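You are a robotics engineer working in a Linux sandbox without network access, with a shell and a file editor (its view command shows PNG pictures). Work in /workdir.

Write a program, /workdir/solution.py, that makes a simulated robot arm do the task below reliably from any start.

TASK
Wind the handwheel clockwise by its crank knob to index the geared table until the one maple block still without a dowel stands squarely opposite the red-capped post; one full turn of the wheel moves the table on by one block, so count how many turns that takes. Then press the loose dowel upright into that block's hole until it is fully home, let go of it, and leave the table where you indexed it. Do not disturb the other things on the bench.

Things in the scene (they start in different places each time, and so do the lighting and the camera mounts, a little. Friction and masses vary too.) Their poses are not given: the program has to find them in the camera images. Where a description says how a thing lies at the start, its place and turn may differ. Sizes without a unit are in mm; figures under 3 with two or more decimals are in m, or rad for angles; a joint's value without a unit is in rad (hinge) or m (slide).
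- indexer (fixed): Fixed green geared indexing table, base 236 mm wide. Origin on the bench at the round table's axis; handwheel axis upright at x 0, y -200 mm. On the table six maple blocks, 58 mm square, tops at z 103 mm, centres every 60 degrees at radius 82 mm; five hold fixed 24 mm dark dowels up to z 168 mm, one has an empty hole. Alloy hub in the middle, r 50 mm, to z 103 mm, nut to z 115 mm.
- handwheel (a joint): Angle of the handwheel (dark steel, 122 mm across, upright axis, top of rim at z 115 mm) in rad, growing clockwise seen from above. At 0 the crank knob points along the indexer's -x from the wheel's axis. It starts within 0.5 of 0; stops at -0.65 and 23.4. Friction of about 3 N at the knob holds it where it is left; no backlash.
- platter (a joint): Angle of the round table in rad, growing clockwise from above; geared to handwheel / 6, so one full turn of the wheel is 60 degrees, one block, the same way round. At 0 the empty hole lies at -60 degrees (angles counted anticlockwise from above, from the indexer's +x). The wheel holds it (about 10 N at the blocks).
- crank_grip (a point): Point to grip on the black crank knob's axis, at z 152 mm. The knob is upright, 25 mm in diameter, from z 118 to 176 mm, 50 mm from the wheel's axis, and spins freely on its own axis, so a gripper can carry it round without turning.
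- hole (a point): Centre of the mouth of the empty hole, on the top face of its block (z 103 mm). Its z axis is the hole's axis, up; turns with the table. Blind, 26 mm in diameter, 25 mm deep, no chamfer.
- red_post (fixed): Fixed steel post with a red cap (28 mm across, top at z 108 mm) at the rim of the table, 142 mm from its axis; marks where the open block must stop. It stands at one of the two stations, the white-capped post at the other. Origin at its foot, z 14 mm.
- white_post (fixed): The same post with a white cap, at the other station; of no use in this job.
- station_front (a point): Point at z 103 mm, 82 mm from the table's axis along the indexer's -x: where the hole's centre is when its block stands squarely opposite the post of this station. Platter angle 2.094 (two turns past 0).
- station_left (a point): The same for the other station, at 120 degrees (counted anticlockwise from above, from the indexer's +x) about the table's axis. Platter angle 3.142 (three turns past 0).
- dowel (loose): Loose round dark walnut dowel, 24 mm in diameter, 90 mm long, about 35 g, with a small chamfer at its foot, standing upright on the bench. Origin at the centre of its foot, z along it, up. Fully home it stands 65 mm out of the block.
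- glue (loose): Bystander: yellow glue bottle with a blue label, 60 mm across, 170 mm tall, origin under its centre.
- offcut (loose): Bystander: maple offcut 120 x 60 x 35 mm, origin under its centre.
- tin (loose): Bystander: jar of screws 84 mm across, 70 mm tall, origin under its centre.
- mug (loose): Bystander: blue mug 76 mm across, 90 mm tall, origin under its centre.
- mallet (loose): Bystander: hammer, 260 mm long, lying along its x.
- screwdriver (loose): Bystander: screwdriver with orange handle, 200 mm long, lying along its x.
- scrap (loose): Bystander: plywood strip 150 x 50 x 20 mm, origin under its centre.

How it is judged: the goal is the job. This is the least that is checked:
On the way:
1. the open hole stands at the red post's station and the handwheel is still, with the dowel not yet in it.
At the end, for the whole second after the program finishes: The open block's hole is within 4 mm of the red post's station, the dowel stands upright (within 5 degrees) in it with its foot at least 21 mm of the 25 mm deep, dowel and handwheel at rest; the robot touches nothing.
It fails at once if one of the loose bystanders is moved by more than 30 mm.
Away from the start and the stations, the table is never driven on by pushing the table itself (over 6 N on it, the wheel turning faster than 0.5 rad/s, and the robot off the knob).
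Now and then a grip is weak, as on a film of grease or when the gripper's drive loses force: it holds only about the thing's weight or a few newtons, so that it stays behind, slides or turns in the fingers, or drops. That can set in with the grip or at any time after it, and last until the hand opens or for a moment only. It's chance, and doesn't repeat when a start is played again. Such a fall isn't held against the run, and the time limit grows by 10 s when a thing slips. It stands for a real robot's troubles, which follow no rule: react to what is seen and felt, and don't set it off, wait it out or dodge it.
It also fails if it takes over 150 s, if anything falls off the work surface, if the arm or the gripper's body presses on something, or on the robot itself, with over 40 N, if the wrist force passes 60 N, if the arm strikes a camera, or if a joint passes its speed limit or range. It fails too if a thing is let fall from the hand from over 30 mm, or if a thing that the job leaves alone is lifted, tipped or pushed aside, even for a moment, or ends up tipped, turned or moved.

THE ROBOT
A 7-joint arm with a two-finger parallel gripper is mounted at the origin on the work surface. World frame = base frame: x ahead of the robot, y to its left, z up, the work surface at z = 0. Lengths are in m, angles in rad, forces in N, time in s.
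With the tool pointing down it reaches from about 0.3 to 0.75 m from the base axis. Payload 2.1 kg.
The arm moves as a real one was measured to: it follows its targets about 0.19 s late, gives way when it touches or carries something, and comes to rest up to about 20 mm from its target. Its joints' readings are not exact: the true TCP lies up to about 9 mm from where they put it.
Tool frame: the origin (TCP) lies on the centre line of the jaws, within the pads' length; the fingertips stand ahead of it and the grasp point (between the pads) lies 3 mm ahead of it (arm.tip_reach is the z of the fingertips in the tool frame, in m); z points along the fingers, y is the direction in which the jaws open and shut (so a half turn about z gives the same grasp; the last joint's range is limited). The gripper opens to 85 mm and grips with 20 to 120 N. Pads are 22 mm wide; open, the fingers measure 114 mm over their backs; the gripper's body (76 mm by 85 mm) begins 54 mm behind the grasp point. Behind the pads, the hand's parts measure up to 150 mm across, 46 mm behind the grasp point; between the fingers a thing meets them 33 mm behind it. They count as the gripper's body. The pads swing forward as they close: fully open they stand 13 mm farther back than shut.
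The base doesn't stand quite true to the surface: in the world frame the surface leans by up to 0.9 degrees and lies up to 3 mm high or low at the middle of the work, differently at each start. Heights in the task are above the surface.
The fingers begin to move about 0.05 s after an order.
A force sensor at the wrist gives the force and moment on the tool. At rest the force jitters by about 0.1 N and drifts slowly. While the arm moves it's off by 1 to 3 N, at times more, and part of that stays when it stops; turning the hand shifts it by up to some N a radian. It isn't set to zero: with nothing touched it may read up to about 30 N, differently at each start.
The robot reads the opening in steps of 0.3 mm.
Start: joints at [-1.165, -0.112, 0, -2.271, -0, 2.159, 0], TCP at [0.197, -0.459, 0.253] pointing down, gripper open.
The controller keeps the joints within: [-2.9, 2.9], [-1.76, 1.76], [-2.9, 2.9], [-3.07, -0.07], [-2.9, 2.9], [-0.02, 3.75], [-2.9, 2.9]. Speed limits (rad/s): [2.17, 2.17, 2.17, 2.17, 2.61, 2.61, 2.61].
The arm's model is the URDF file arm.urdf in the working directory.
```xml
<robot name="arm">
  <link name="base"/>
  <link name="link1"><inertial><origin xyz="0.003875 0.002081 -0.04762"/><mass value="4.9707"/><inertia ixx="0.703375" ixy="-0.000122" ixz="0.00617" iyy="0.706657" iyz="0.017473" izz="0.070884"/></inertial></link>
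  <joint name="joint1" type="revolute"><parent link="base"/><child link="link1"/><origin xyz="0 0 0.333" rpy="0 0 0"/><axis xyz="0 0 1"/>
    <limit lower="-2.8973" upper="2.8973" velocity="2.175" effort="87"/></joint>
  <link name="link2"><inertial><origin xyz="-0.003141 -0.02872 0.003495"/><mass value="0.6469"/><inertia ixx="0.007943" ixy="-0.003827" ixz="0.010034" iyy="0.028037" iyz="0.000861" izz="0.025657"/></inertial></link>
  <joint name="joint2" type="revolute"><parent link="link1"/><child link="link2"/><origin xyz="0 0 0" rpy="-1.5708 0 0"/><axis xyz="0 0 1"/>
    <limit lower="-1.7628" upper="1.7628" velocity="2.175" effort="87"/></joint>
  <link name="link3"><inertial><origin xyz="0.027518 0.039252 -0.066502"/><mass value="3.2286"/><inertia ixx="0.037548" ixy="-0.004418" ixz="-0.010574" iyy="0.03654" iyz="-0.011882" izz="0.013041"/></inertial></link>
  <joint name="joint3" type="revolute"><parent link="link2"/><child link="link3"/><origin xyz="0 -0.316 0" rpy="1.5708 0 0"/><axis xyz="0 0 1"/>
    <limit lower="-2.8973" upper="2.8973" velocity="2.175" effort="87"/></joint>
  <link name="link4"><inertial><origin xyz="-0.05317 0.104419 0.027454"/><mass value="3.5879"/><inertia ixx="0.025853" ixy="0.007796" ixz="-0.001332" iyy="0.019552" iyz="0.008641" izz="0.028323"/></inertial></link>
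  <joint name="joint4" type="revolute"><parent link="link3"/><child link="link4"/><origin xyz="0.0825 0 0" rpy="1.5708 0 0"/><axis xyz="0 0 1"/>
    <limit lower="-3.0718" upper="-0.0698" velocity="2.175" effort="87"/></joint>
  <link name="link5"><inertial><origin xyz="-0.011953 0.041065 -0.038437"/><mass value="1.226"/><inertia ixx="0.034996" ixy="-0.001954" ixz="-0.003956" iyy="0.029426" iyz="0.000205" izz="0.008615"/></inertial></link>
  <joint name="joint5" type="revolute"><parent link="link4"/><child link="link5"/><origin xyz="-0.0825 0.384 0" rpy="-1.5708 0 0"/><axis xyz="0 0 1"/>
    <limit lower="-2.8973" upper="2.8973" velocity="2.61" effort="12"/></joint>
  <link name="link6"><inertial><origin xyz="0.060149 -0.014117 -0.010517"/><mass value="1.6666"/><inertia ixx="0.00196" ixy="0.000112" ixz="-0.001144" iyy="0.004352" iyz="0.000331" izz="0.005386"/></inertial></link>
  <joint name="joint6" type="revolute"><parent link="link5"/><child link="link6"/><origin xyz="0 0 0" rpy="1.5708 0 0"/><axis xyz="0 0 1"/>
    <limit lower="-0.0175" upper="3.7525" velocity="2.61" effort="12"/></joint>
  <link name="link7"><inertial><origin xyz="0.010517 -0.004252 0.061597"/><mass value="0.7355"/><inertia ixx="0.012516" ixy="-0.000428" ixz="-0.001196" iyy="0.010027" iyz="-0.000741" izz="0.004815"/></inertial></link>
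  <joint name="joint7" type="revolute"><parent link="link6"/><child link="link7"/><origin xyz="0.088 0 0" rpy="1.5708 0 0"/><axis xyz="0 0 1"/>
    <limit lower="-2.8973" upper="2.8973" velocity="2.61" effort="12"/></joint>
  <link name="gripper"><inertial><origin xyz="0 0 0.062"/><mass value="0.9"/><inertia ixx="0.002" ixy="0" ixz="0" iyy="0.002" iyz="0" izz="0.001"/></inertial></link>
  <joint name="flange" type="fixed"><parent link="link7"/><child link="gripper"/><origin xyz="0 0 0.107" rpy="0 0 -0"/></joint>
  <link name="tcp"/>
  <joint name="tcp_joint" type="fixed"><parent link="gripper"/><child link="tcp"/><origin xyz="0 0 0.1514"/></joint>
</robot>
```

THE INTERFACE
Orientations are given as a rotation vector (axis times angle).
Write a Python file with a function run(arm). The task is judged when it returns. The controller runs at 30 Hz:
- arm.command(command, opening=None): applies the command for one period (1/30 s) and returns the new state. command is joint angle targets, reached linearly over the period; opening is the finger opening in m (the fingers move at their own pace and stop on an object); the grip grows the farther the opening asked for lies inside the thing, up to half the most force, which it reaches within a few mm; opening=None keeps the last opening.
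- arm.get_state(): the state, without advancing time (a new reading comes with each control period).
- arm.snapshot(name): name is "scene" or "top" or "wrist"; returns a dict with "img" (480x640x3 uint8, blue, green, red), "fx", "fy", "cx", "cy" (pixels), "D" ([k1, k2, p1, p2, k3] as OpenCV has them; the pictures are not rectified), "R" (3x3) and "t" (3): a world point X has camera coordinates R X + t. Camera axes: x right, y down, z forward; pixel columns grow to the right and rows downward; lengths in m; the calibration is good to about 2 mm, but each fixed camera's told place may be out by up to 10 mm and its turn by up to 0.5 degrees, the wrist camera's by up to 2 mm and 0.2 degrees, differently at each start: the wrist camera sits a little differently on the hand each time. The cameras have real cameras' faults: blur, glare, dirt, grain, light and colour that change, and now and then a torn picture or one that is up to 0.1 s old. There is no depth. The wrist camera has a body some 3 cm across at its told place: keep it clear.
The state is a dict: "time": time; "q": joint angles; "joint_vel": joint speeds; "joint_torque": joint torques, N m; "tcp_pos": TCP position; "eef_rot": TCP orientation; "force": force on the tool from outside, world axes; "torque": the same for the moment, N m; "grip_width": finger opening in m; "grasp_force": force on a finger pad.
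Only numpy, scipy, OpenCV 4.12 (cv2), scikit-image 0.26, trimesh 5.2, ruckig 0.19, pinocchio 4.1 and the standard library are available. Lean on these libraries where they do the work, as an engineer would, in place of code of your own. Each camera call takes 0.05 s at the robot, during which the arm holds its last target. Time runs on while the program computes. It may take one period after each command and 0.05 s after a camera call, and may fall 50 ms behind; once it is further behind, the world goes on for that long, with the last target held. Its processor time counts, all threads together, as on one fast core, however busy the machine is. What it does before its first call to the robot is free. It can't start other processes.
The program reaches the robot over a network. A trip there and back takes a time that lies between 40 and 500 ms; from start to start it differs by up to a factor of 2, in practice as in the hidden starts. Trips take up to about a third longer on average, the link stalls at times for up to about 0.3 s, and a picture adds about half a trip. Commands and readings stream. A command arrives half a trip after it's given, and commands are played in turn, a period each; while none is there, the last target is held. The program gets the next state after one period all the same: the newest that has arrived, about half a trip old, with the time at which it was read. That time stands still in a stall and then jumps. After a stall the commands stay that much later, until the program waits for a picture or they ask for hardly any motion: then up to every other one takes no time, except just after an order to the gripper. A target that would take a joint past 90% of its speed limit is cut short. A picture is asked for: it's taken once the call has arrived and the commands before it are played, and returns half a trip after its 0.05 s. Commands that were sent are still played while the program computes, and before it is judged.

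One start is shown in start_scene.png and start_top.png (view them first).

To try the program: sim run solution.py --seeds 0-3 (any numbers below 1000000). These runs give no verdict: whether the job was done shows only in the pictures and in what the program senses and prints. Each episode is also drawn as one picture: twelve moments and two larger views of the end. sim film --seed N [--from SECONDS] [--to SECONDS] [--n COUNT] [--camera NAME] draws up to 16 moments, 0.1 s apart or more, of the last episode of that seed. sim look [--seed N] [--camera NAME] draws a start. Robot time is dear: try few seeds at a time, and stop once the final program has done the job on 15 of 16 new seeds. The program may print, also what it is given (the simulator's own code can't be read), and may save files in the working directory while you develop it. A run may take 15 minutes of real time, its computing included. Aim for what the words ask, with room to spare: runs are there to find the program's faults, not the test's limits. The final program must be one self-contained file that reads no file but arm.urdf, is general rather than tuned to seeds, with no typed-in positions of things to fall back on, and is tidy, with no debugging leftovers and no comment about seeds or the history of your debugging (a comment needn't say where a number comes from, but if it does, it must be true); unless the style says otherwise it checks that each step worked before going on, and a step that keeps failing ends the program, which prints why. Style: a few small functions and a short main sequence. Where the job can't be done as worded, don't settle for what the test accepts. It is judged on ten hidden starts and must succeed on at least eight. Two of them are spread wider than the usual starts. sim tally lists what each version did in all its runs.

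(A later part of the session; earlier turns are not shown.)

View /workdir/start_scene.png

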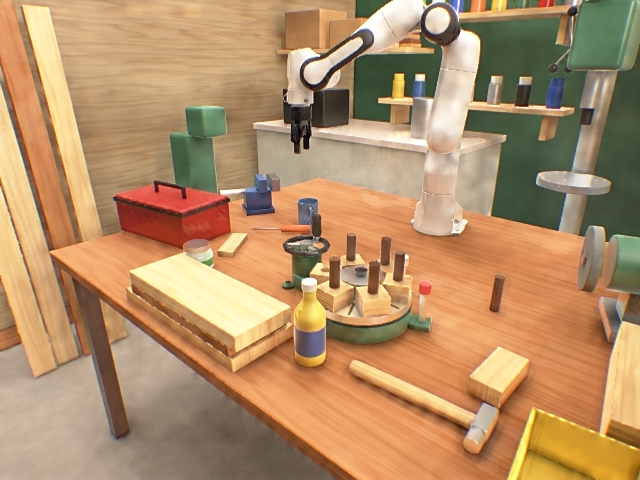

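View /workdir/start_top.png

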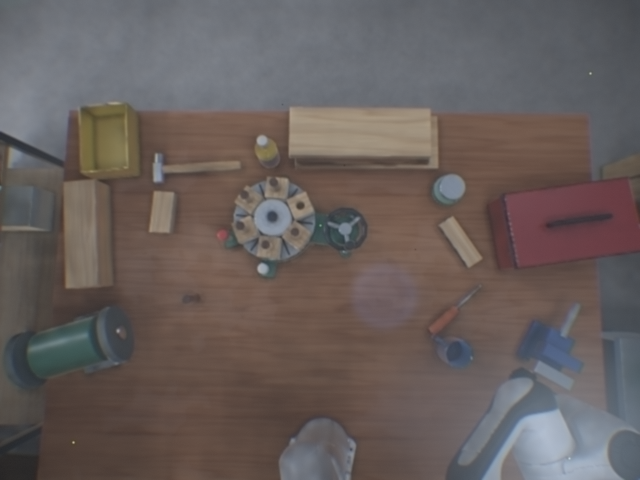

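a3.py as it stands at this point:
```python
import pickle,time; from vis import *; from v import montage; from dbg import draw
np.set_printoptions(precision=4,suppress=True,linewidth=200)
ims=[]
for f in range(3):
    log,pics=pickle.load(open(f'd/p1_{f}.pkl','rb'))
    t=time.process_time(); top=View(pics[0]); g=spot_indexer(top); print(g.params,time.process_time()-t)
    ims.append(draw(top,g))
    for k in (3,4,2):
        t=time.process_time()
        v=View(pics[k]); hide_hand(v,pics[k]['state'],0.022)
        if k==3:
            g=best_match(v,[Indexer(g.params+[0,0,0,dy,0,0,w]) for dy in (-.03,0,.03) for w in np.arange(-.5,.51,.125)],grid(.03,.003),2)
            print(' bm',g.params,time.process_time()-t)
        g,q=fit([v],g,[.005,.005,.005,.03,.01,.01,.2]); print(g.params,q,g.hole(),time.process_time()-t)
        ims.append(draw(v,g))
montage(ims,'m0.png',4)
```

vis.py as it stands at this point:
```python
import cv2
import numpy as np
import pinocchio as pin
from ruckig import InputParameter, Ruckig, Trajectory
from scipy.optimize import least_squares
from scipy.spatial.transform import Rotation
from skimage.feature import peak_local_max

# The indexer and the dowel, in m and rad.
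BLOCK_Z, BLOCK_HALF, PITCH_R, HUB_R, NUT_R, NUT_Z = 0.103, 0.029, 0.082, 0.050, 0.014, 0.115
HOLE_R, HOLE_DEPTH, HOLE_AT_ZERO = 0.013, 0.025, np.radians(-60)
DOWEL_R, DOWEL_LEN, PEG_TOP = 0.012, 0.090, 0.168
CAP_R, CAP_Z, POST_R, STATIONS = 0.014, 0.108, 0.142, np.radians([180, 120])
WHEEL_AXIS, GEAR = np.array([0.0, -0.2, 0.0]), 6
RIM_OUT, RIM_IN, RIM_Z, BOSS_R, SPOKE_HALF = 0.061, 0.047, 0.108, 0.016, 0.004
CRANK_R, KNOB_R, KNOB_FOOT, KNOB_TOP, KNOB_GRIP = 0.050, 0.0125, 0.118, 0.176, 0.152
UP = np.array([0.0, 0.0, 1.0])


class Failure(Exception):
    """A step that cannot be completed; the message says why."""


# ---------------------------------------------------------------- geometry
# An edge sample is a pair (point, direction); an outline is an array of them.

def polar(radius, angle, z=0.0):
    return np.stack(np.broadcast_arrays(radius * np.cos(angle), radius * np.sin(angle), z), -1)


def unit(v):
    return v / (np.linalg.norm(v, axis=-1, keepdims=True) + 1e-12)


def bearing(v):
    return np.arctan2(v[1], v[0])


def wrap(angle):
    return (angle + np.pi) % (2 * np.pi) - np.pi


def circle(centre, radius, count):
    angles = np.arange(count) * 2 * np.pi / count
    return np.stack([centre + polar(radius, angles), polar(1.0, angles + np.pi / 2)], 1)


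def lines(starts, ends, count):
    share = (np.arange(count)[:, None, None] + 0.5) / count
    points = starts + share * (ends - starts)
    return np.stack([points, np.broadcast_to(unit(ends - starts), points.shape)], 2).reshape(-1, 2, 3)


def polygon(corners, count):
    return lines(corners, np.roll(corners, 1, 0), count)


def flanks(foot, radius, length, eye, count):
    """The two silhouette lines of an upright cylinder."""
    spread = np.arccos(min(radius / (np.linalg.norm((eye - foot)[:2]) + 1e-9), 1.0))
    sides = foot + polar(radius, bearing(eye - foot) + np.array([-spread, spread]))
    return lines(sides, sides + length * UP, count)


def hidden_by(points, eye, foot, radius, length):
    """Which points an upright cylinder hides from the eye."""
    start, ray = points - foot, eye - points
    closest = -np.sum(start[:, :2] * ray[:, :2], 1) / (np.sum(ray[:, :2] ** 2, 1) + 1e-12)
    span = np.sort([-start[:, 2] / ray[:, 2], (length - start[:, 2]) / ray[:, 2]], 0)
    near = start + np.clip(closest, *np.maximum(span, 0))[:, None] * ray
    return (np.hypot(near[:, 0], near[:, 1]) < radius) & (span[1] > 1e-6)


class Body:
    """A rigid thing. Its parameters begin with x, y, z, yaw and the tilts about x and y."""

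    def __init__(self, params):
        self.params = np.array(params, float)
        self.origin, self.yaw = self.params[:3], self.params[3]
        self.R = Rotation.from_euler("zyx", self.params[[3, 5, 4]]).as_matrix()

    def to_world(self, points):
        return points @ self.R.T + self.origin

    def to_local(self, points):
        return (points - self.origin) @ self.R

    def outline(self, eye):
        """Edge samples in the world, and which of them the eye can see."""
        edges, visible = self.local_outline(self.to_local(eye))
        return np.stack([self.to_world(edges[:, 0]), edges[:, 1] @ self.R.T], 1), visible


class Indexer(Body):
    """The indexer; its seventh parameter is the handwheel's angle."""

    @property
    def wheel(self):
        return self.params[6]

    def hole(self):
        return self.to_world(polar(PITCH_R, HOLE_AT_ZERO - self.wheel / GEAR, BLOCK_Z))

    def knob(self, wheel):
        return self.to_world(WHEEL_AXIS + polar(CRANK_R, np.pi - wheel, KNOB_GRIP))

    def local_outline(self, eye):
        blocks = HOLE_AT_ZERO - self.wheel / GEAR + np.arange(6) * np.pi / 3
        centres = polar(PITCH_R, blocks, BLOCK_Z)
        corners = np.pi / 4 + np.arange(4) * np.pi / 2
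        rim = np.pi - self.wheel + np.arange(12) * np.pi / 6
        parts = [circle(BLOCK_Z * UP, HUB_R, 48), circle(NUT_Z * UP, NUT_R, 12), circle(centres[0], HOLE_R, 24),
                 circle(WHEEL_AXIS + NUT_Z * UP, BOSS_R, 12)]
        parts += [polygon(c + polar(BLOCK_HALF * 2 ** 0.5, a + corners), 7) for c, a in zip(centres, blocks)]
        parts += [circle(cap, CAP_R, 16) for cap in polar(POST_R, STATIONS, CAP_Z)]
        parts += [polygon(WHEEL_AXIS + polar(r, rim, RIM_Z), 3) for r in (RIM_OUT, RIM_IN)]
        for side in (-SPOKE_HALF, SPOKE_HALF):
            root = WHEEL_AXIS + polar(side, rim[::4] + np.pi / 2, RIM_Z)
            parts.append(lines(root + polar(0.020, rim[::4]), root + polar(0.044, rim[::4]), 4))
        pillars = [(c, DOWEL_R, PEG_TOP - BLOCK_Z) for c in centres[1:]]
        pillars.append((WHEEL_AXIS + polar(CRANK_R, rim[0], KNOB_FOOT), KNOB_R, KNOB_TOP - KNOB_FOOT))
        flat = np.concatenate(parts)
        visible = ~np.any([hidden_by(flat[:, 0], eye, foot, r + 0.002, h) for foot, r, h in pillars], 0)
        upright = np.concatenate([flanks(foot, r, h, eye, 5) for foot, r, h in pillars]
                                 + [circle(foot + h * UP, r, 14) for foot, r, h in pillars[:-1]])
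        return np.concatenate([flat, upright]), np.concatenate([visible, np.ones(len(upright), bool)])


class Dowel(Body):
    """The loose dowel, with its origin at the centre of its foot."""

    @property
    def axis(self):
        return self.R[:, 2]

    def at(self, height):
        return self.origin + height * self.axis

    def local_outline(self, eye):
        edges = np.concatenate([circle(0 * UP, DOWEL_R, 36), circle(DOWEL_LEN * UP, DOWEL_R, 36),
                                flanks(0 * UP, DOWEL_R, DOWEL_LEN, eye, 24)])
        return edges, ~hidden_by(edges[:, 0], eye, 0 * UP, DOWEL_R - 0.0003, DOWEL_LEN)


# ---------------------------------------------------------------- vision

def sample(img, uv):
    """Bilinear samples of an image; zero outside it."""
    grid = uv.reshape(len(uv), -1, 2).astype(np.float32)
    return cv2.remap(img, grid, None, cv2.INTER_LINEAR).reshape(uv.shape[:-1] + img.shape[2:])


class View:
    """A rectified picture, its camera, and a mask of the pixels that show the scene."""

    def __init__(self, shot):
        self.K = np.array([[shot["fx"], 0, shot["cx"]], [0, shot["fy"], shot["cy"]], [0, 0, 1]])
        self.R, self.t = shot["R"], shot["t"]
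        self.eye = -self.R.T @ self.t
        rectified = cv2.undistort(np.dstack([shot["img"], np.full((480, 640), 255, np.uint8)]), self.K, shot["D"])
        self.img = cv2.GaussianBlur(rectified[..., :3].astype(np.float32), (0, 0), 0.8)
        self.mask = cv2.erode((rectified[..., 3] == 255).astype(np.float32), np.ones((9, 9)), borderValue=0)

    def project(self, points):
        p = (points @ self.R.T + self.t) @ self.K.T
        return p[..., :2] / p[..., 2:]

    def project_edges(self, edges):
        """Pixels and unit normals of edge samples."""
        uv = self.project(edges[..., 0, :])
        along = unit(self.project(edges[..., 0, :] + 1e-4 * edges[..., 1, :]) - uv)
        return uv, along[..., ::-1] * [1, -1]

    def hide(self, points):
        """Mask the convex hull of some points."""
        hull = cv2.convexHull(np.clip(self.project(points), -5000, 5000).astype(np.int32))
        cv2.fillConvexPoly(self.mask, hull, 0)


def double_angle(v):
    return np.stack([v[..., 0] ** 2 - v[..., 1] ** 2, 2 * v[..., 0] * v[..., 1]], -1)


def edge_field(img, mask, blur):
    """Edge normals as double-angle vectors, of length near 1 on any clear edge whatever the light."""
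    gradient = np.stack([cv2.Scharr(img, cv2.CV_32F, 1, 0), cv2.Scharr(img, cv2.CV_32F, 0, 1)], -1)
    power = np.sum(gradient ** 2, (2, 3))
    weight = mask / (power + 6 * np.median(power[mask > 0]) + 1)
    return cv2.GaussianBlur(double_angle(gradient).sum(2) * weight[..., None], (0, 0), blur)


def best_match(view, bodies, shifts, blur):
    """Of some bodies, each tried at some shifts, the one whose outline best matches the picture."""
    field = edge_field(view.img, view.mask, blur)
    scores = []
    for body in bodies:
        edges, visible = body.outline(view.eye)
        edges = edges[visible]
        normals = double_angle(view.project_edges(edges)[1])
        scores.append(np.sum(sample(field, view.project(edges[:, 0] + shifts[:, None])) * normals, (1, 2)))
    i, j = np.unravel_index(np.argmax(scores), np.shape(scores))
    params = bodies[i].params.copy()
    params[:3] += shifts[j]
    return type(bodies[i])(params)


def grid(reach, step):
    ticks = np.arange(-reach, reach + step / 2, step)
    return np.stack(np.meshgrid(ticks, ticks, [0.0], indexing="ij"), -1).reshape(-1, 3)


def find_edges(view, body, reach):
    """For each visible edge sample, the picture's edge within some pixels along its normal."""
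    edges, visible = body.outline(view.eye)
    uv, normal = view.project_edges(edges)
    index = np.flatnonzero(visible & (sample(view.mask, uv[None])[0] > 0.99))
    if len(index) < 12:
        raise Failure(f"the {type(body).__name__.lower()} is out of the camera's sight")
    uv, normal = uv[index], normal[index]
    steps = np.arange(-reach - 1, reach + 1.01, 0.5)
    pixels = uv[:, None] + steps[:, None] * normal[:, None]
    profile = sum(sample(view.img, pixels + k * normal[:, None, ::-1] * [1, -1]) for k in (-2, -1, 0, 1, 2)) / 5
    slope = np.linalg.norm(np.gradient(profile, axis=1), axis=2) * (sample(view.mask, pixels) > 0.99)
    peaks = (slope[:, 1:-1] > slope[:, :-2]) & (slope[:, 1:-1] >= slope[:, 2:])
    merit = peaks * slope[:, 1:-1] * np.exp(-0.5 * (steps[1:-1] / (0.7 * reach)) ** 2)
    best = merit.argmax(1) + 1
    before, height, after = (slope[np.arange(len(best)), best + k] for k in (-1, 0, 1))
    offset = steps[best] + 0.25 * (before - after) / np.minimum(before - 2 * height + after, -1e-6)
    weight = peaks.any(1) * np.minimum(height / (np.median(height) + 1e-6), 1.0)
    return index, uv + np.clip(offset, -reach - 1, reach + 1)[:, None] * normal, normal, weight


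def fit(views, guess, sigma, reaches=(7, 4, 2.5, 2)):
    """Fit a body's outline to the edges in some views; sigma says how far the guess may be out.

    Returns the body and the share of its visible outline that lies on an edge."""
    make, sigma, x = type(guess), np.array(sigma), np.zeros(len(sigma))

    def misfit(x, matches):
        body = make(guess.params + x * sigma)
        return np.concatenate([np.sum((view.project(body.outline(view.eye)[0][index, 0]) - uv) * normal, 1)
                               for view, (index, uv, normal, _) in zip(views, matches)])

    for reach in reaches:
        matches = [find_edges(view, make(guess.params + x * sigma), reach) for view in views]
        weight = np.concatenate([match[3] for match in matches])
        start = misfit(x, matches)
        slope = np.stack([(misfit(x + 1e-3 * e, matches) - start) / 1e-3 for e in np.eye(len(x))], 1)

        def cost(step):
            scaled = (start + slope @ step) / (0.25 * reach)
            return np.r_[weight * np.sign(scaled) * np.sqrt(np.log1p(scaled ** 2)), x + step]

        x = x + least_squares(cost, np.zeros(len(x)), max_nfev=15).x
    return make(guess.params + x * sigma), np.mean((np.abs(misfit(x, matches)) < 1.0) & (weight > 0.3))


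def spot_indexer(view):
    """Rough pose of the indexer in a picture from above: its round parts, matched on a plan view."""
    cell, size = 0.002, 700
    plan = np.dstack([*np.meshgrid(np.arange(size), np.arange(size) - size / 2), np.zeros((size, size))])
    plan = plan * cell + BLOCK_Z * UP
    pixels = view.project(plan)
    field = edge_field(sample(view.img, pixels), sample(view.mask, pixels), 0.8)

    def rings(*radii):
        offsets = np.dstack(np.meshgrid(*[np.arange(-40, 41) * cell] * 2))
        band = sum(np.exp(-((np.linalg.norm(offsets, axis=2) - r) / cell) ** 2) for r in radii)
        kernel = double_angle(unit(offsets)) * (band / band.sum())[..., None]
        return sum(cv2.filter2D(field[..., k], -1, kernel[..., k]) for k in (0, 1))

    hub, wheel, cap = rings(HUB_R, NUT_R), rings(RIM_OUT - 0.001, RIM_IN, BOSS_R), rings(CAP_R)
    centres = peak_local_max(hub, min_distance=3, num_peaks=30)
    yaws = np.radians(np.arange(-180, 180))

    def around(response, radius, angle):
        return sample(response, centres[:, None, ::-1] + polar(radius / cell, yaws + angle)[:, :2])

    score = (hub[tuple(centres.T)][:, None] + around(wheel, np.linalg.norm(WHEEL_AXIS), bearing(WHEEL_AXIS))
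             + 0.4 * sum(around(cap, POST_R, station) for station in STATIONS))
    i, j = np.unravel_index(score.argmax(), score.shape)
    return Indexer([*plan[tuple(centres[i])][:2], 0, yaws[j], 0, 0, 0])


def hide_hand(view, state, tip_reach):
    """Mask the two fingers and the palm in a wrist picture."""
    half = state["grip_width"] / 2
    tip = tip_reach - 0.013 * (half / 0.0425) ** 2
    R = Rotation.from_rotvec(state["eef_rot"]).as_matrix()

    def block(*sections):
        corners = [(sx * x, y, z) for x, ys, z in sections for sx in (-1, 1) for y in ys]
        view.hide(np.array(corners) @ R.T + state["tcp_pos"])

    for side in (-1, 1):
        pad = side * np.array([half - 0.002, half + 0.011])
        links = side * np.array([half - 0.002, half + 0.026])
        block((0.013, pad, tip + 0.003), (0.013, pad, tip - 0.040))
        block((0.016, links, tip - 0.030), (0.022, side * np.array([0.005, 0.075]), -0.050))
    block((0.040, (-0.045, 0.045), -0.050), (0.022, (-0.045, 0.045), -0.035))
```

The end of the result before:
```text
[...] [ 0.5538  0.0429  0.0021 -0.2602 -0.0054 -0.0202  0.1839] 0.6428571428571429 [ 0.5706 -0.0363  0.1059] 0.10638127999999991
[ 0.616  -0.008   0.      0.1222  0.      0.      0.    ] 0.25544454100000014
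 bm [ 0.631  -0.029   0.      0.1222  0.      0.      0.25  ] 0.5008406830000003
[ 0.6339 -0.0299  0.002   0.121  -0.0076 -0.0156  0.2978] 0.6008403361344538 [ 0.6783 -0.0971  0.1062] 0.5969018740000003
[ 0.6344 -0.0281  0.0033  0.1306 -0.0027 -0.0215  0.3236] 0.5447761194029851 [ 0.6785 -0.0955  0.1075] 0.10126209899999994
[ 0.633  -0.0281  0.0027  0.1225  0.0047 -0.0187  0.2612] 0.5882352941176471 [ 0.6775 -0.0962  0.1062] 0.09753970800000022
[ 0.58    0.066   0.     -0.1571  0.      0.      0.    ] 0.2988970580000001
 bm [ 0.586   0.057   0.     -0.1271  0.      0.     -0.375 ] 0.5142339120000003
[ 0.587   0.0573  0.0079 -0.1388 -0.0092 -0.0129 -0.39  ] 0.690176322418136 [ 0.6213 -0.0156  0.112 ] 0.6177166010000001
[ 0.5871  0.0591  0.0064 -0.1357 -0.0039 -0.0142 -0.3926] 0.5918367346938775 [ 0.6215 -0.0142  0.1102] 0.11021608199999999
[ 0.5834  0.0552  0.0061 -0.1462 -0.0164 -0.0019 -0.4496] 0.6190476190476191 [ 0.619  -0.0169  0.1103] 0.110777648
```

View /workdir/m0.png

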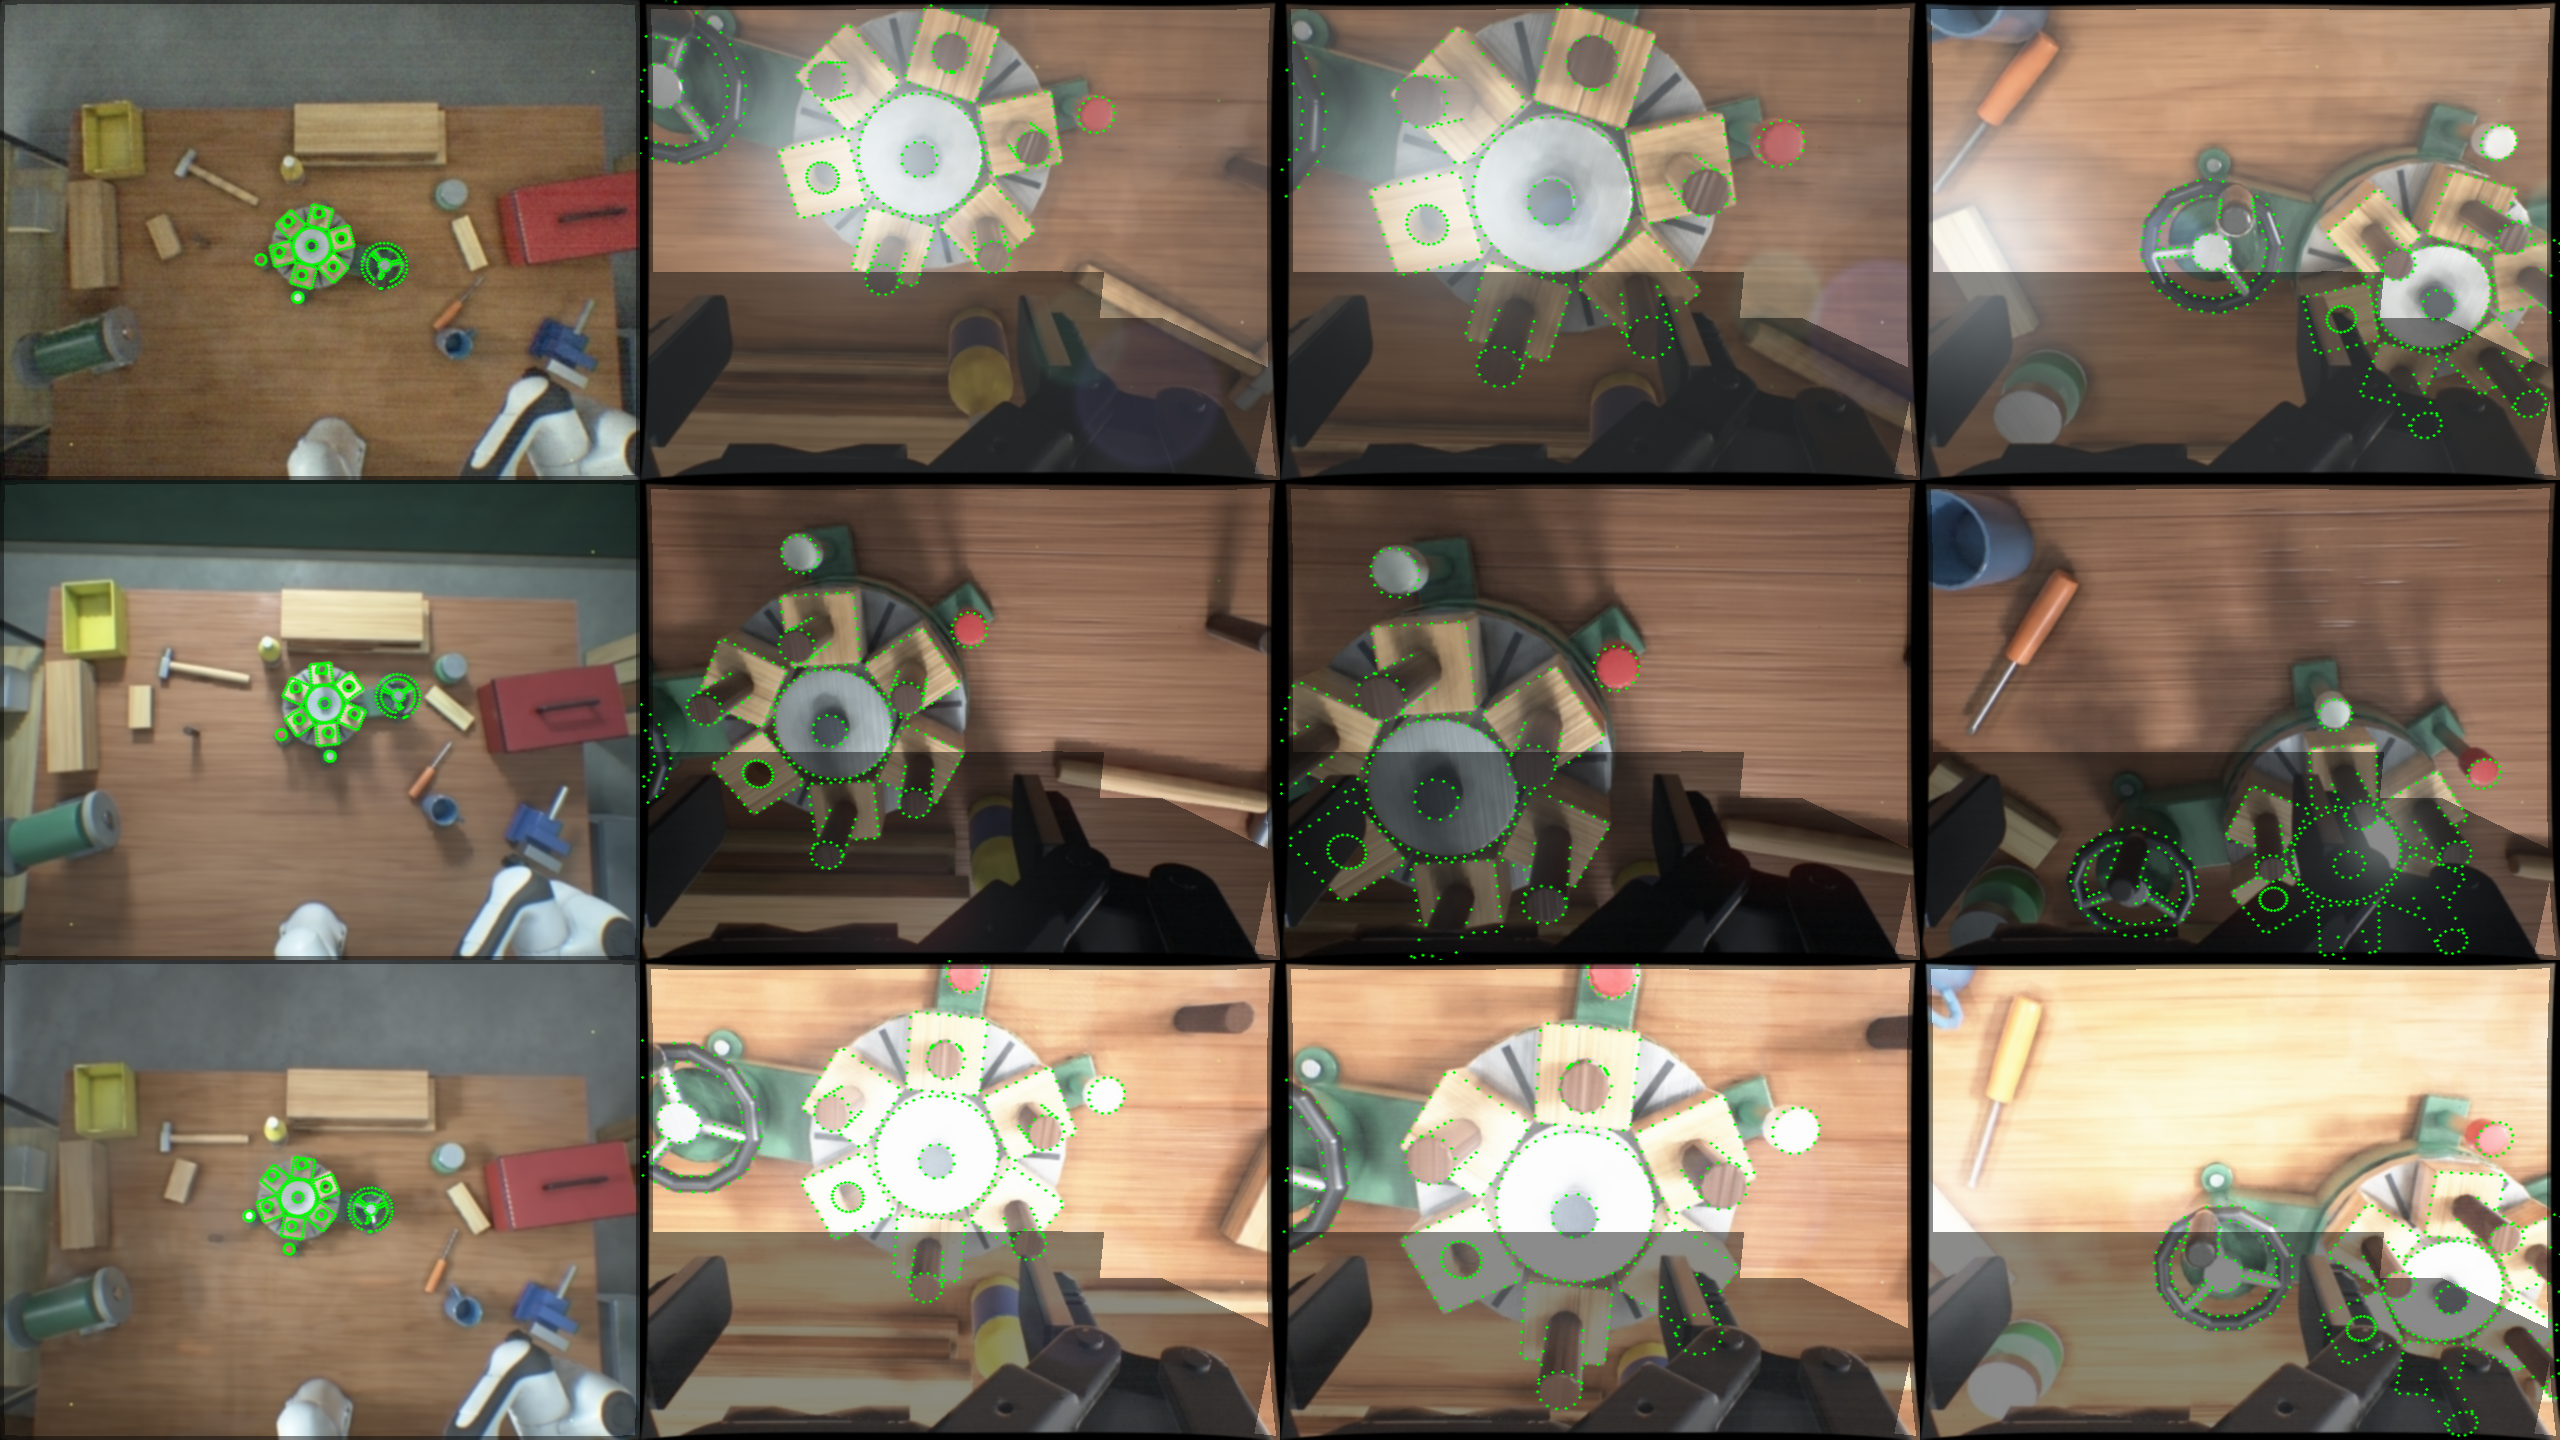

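```bash
cd /workdir; sed -i 's/    block((0.040, (-0.045, 0.045), -0.050), (0.022, (-0.045, 0.045), -0.035))/    block((0.016, (-0.045, 0.045), -0.050), (0.010, (-0.045, 0.045), -0.035))/' vis.py
cat > a4.py <<'E'
exec(open('a3.py').read().split('ims=[]')[0])
ims=[]
for f in range(3):
    log,pics=pickle.load(open(f'd/p1_{f}.pkl','rb'))
    top=View(pics[0]); g=spot_indexer(top)
    for k in (3,4,2):
        v=View(pics[k]); hide_hand(v,pics[k]['state'],0.022)
        if k==3: g=best_match(v,[Indexer(g.params+[0,0,0,dy,0,0,w]) for dy in (-.03,0,.03) for w in np.arange(-.5,.51,.125)],grid(.03,.003),2)
        g,q=fit([v],g,[.005,.005,.005,.03,.01,.01,.2]); print(g.params,q)
        if k==3:
            im=cv2.resize(v.img.astype(np.uint8),None,fx=2,fy=2)
            idx,uv,n,w=find_edges(v,g,3); p=v.project(g.outline(v.eye)[0][idx,0])
            for a,b,c in zip(p,uv,w):
                cv2.line(im,tuple(((a+.5)*2).astype(int)),tuple(((a+.5+(b-a)*5)*2).astype(int)),(0,int(255*c),0),1); cv2.circle(im,tuple(((a+.5)*2).astype(int)),1,(255,0,0))
            ims.append(im)
ims.append(draw(v,g,z=2))
montage(ims,'m0.png',2)
E
python a4.py
```

View /workdir/m0.png

```text
[ 0.5553  0.0452  0.0018 -0.2624  0.0007 -0.0146  0.1613] 0.6905311778290993
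[ 0.5554  0.0457  0.0011 -0.2566 -0.0006 -0.0174  0.1875] 0.6418338108882522
[ 0.5538  0.0429  0.002  -0.2611 -0.0061 -0.0204  0.1789] 0.6293706293706294
[ 0.6323 -0.0291  0.0033  0.1138 -0.0054 -0.0034  0.2155] 0.5871313672922251
[ 0.6314 -0.0289  0.0031  0.1075 -0.0061 -0.0027  0.2497] 0.5661375661375662
[ 0.6309 -0.0298  0.003   0.1192 -0.0065 -0.0051  0.2623] 0.627906976744186
[ 0.587   0.0573  0.008  -0.1388 -0.0088 -0.0124 -0.3918] 0.6778523489932886
[ 0.5872  0.0588  0.0067 -0.1368 -0.0061 -0.0157 -0.3968] 0.6468842729970327
[ 0.5838  0.0551  0.0061 -0.144  -0.0178 -0.0048 -0.4307] 0.5829383886255924
```

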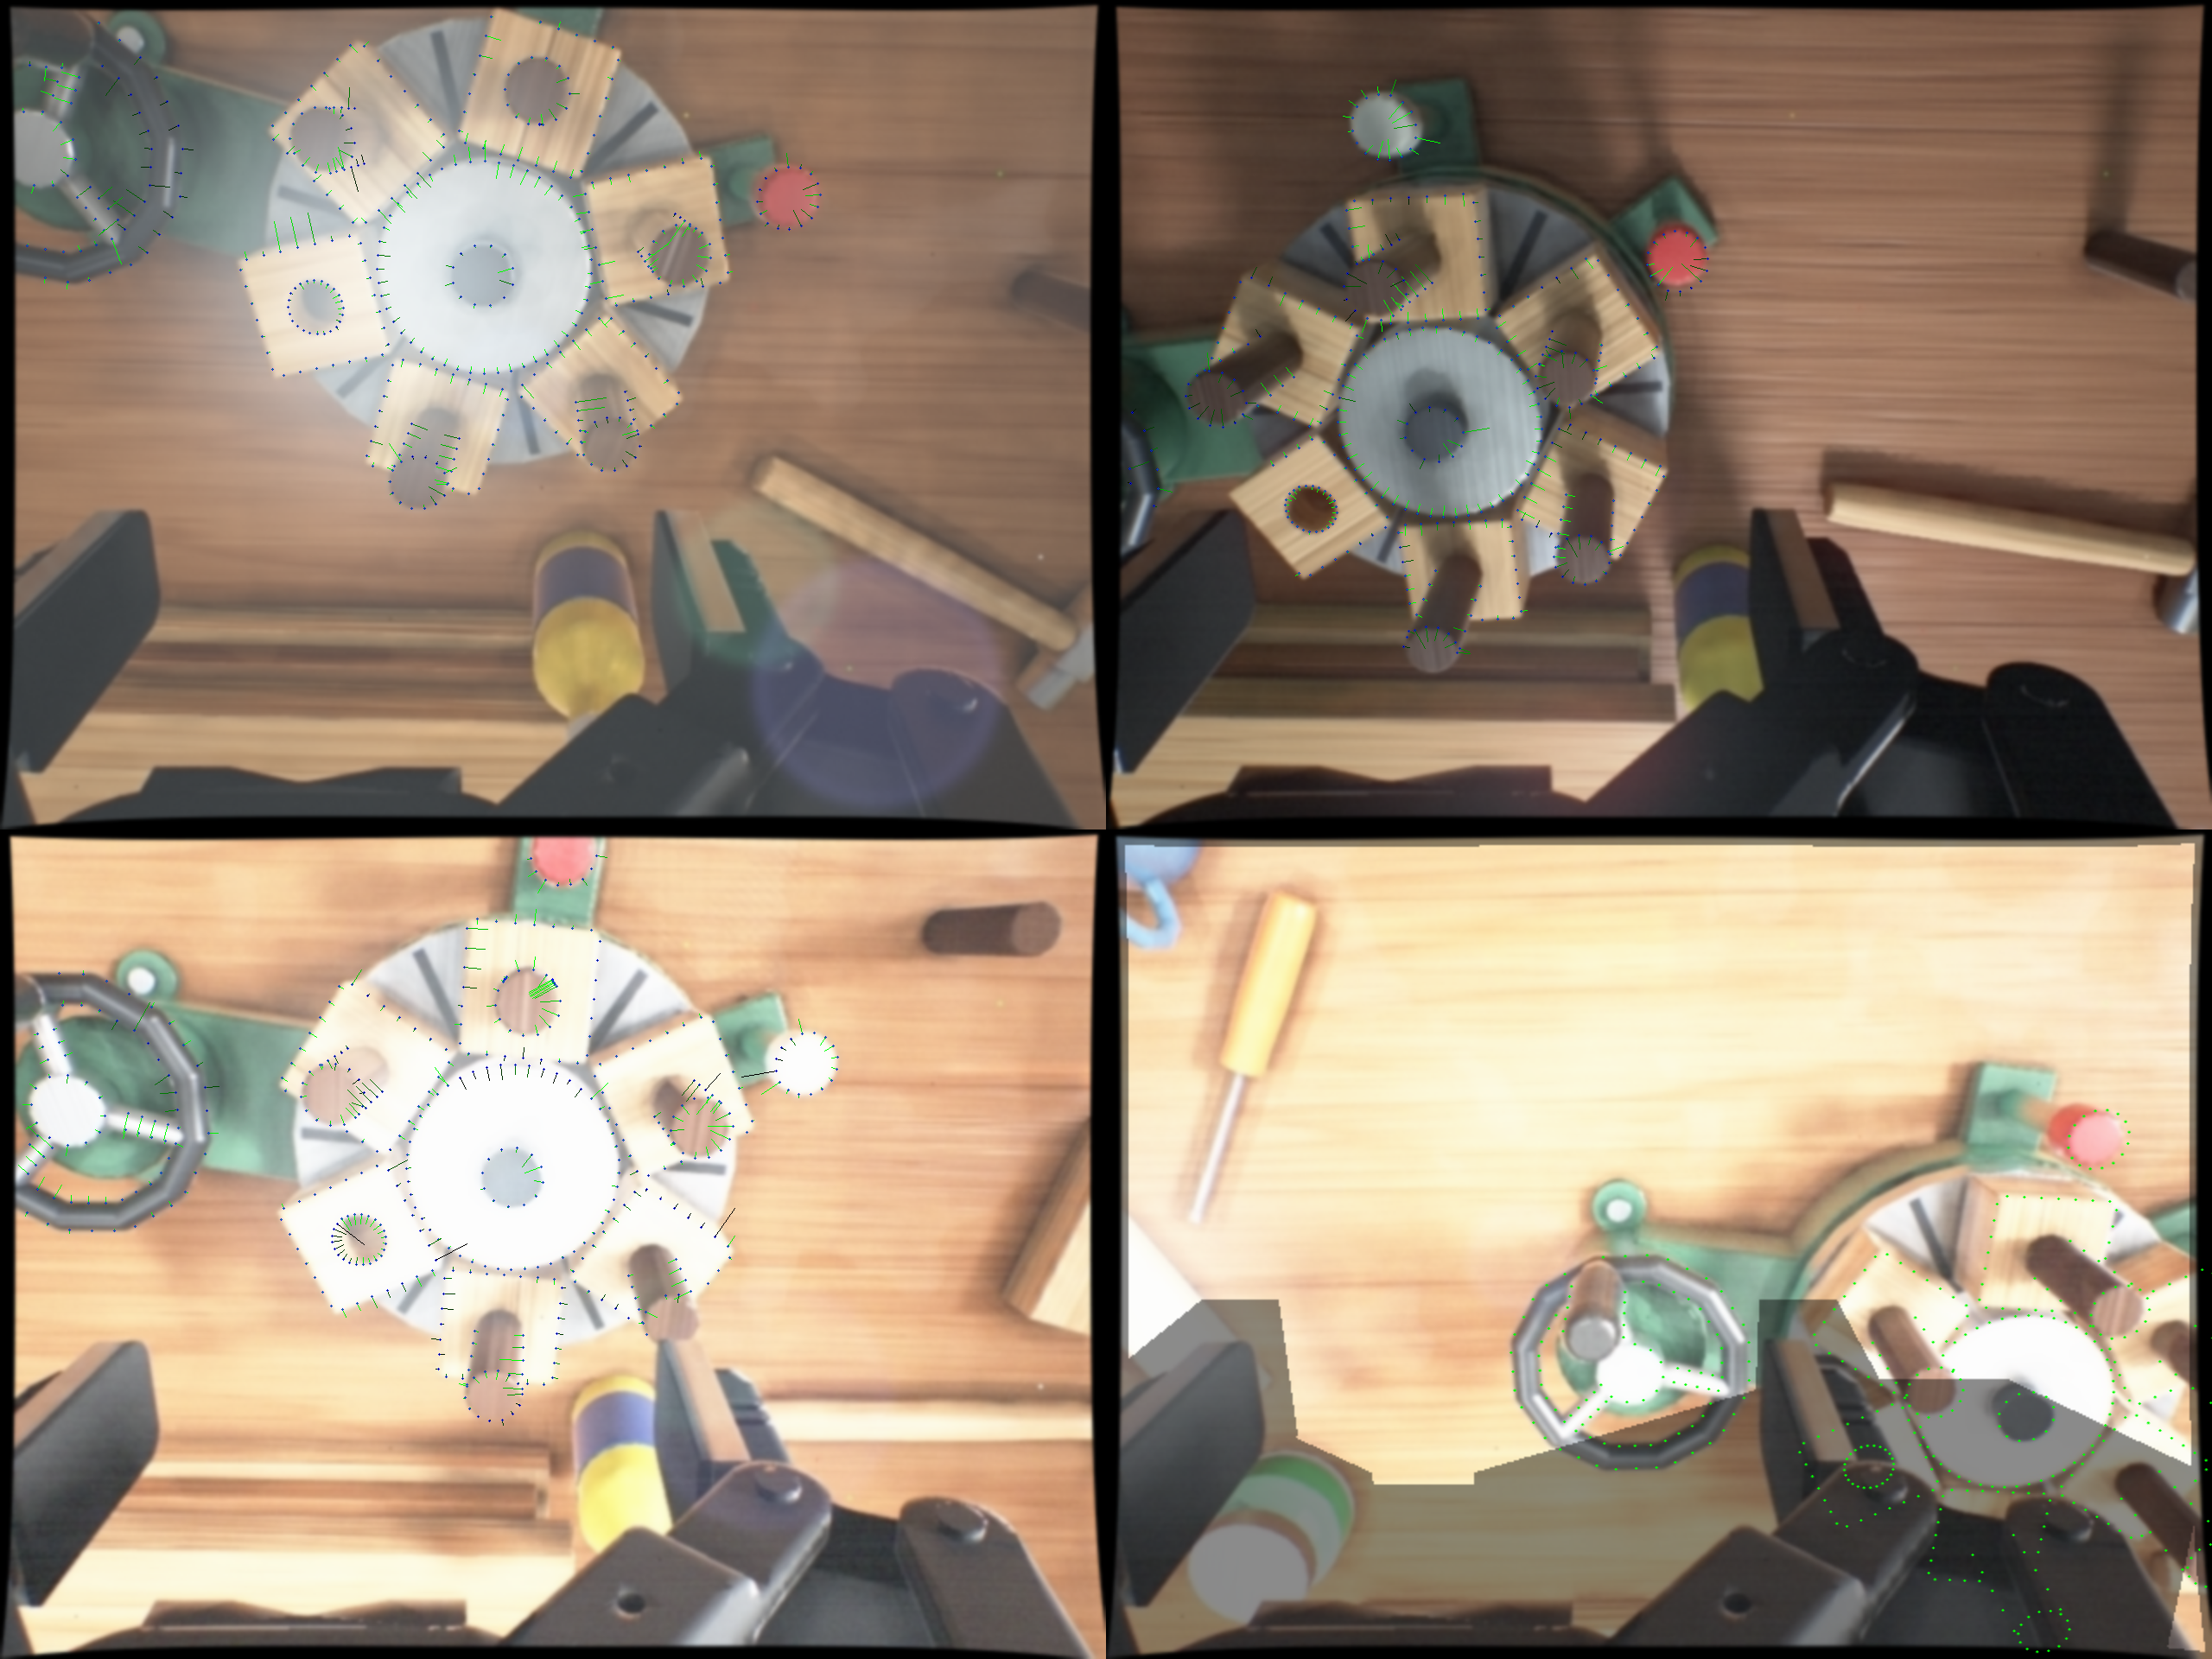

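```bash
cd /workdir; python - <<'E'
s=open('vis.py').read()
s=s.replace('from_euler("zyx"','from_euler("ZYX"')
s=s.replace('''        block((0.013, pad, tip + 0.003), (0.013, pad, tip - 0.040))
        block((0.016, links, tip - 0.030), (0.022, side * np.array([0.005, 0.075]), -0.050))''','''        block((0.013, pad, tip + 0.002), (0.013, pad, tip - 0.040))
        block((0.015, links, tip - 0.034), (0.015, side * np.array([0.012, 0.075]), -0.050))''')
s+='''

def dark_match(view, dowel, shifts):
    """For each shift of a dowel, how well its silhouette bounds something dark (1 at best)."""
    edges = dowel.outline(view.eye)[0]
    uv, normal = view.project_edges(edges)
    hull = cv2.convexHull(uv.astype(np.float32))
    outer = np.array([cv2.pointPolygonTest(hull, tuple(p), True) < 0.2 for p in uv])
    outer[1::2] = False
    outward = (normal * np.sign(np.sum(normal * (uv - uv.mean(0)), 1))[:, None])[outer]
    pixels = view.project(edges[outer, 0] + shifts[:, None])
    step = sample(view.log, pixels + 2.5 * outward) - sample(view.log, pixels - 2.5 * outward)
    return np.mean(np.tanh(step / 0.15) * sample(view.mask, pixels), 1)


def standing(position):
    return Dowel([*position, 0, 0, 0])


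def spot_dowel(views, indexer):
    """Likely places of the standing dowel in the fixed cameras' pictures, the best first."""
    step, cells = 0.005, 20
    xs, ys = np.arange(0.1, 0.799, step), np.arange(-0.6, 0.599, step)
    bench = np.stack(np.meshgrid(xs, ys, [indexer.origin[2]], indexing="ij"), -1)[:, :, 0]
    maps = np.zeros((len(views), len(xs), len(ys)), np.float32)
    for k, i, j in np.ndindex(len(views), len(xs) // cells, len(ys) // cells):
        tile = np.s_[i * cells:(i + 1) * cells, j * cells:(j + 1) * cells]
        places = bench[tile].reshape(-1, 3)
        middle = places.mean(0)
        maps[k][tile] = dark_match(views[k], standing(middle), places - middle).reshape(cells, cells)
    local = indexer.to_local(bench)
    maps *= (np.linalg.norm(local, axis=2) > 0.13) & (np.linalg.norm(local - WHEEL_AXIS, axis=2) > 0.07)
    score = maps[0] + cv2.dilate(maps[1], np.ones((15, 15)))
    score *= np.abs(np.linalg.norm(bench, axis=2) - 0.53) < 0.27
    peaks = peak_local_max(score, min_distance=8, num_peaks=4, exclude_border=False)
    print('dowel cands', [(bench[tuple(p)].round(3), maps[0][tuple(p)].round(2), score[tuple(p)].round(2)) for p in peaks])
    return [bench[tuple(peak)] for peak in peaks]
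'''
s=s.replace('''        self.mask = cv2.erode''','''        self.log = np.log(self.img.mean(2) + 10)
        self.mask = cv2.erode''')
open('vis.py','w').write(s)
E
cat > a5.py <<'E'
exec(open('a3.py').read().split('ims=[]')[0])
for f in range(3):
    log,pics=pickle.load(open(f'd/p1_{f}.pkl','rb'))
    top=View(pics[0]); g=spot_indexer(top); t=time.process_time()
    c=spot_dowel([View(pics[1]),top],g); print(time.process_time()-t)
    v=View(pics[5]); sh=grid(.04,.002); sc=dark_match(v,standing(c[0]),sh); d=standing(c[0]+sh[sc.argmax()]); print(sc.max(),d.origin)
    d,q=fit([v],d,[.005,.005,.005,1e-6,.01,.01]); print(d.params,q)
E
python a5.py
```

```text
dowel cands [(array([ 0.37, -0.56,  0.  ]), np.float32(0.95), np.float32(1.7)), (array([0.395, 0.055, 0.   ]), np.float32(0.71), np.float32(1.59)), (array([ 0.31 , -0.335,  0.   ]), np.float32(0.64), np.float32(1.57)), (array([0.57 , 0.375, 0.   ]), np.float32(0.91), np.float32(1.55))]
0.4044265089999999
0.0 [ 0.33 -0.6   0.  ]
Traceback (most recent call last):
  File "/workdir/a5.py", line 7, in <module>
    d,q=fit([v],d,[.005,.005,.005,1e-6,.01,.01]); print(d.params,q)
        ~~~^^^^^^^^^^^^^^^^^^^^^^^^^^^^^^^^^^^^^
  File "/workdir/vis.py", line 246, in fit
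    matches = [find_edges(view, make(guess.params + x * sigma), reach) for view in views]
               ~~~~~~~~~~^^^^^^^^^^^^^^^^^^^^^^^^^^^^^^^^^^^^^^^^^^^^^
  File "/workdir/vis.py", line 219, in find_edges
    raise Failure(f"the {type(body).__name__.lower()} is out of the camera's sight")
vis.Failure: the dowel is out of the camera's sight
```

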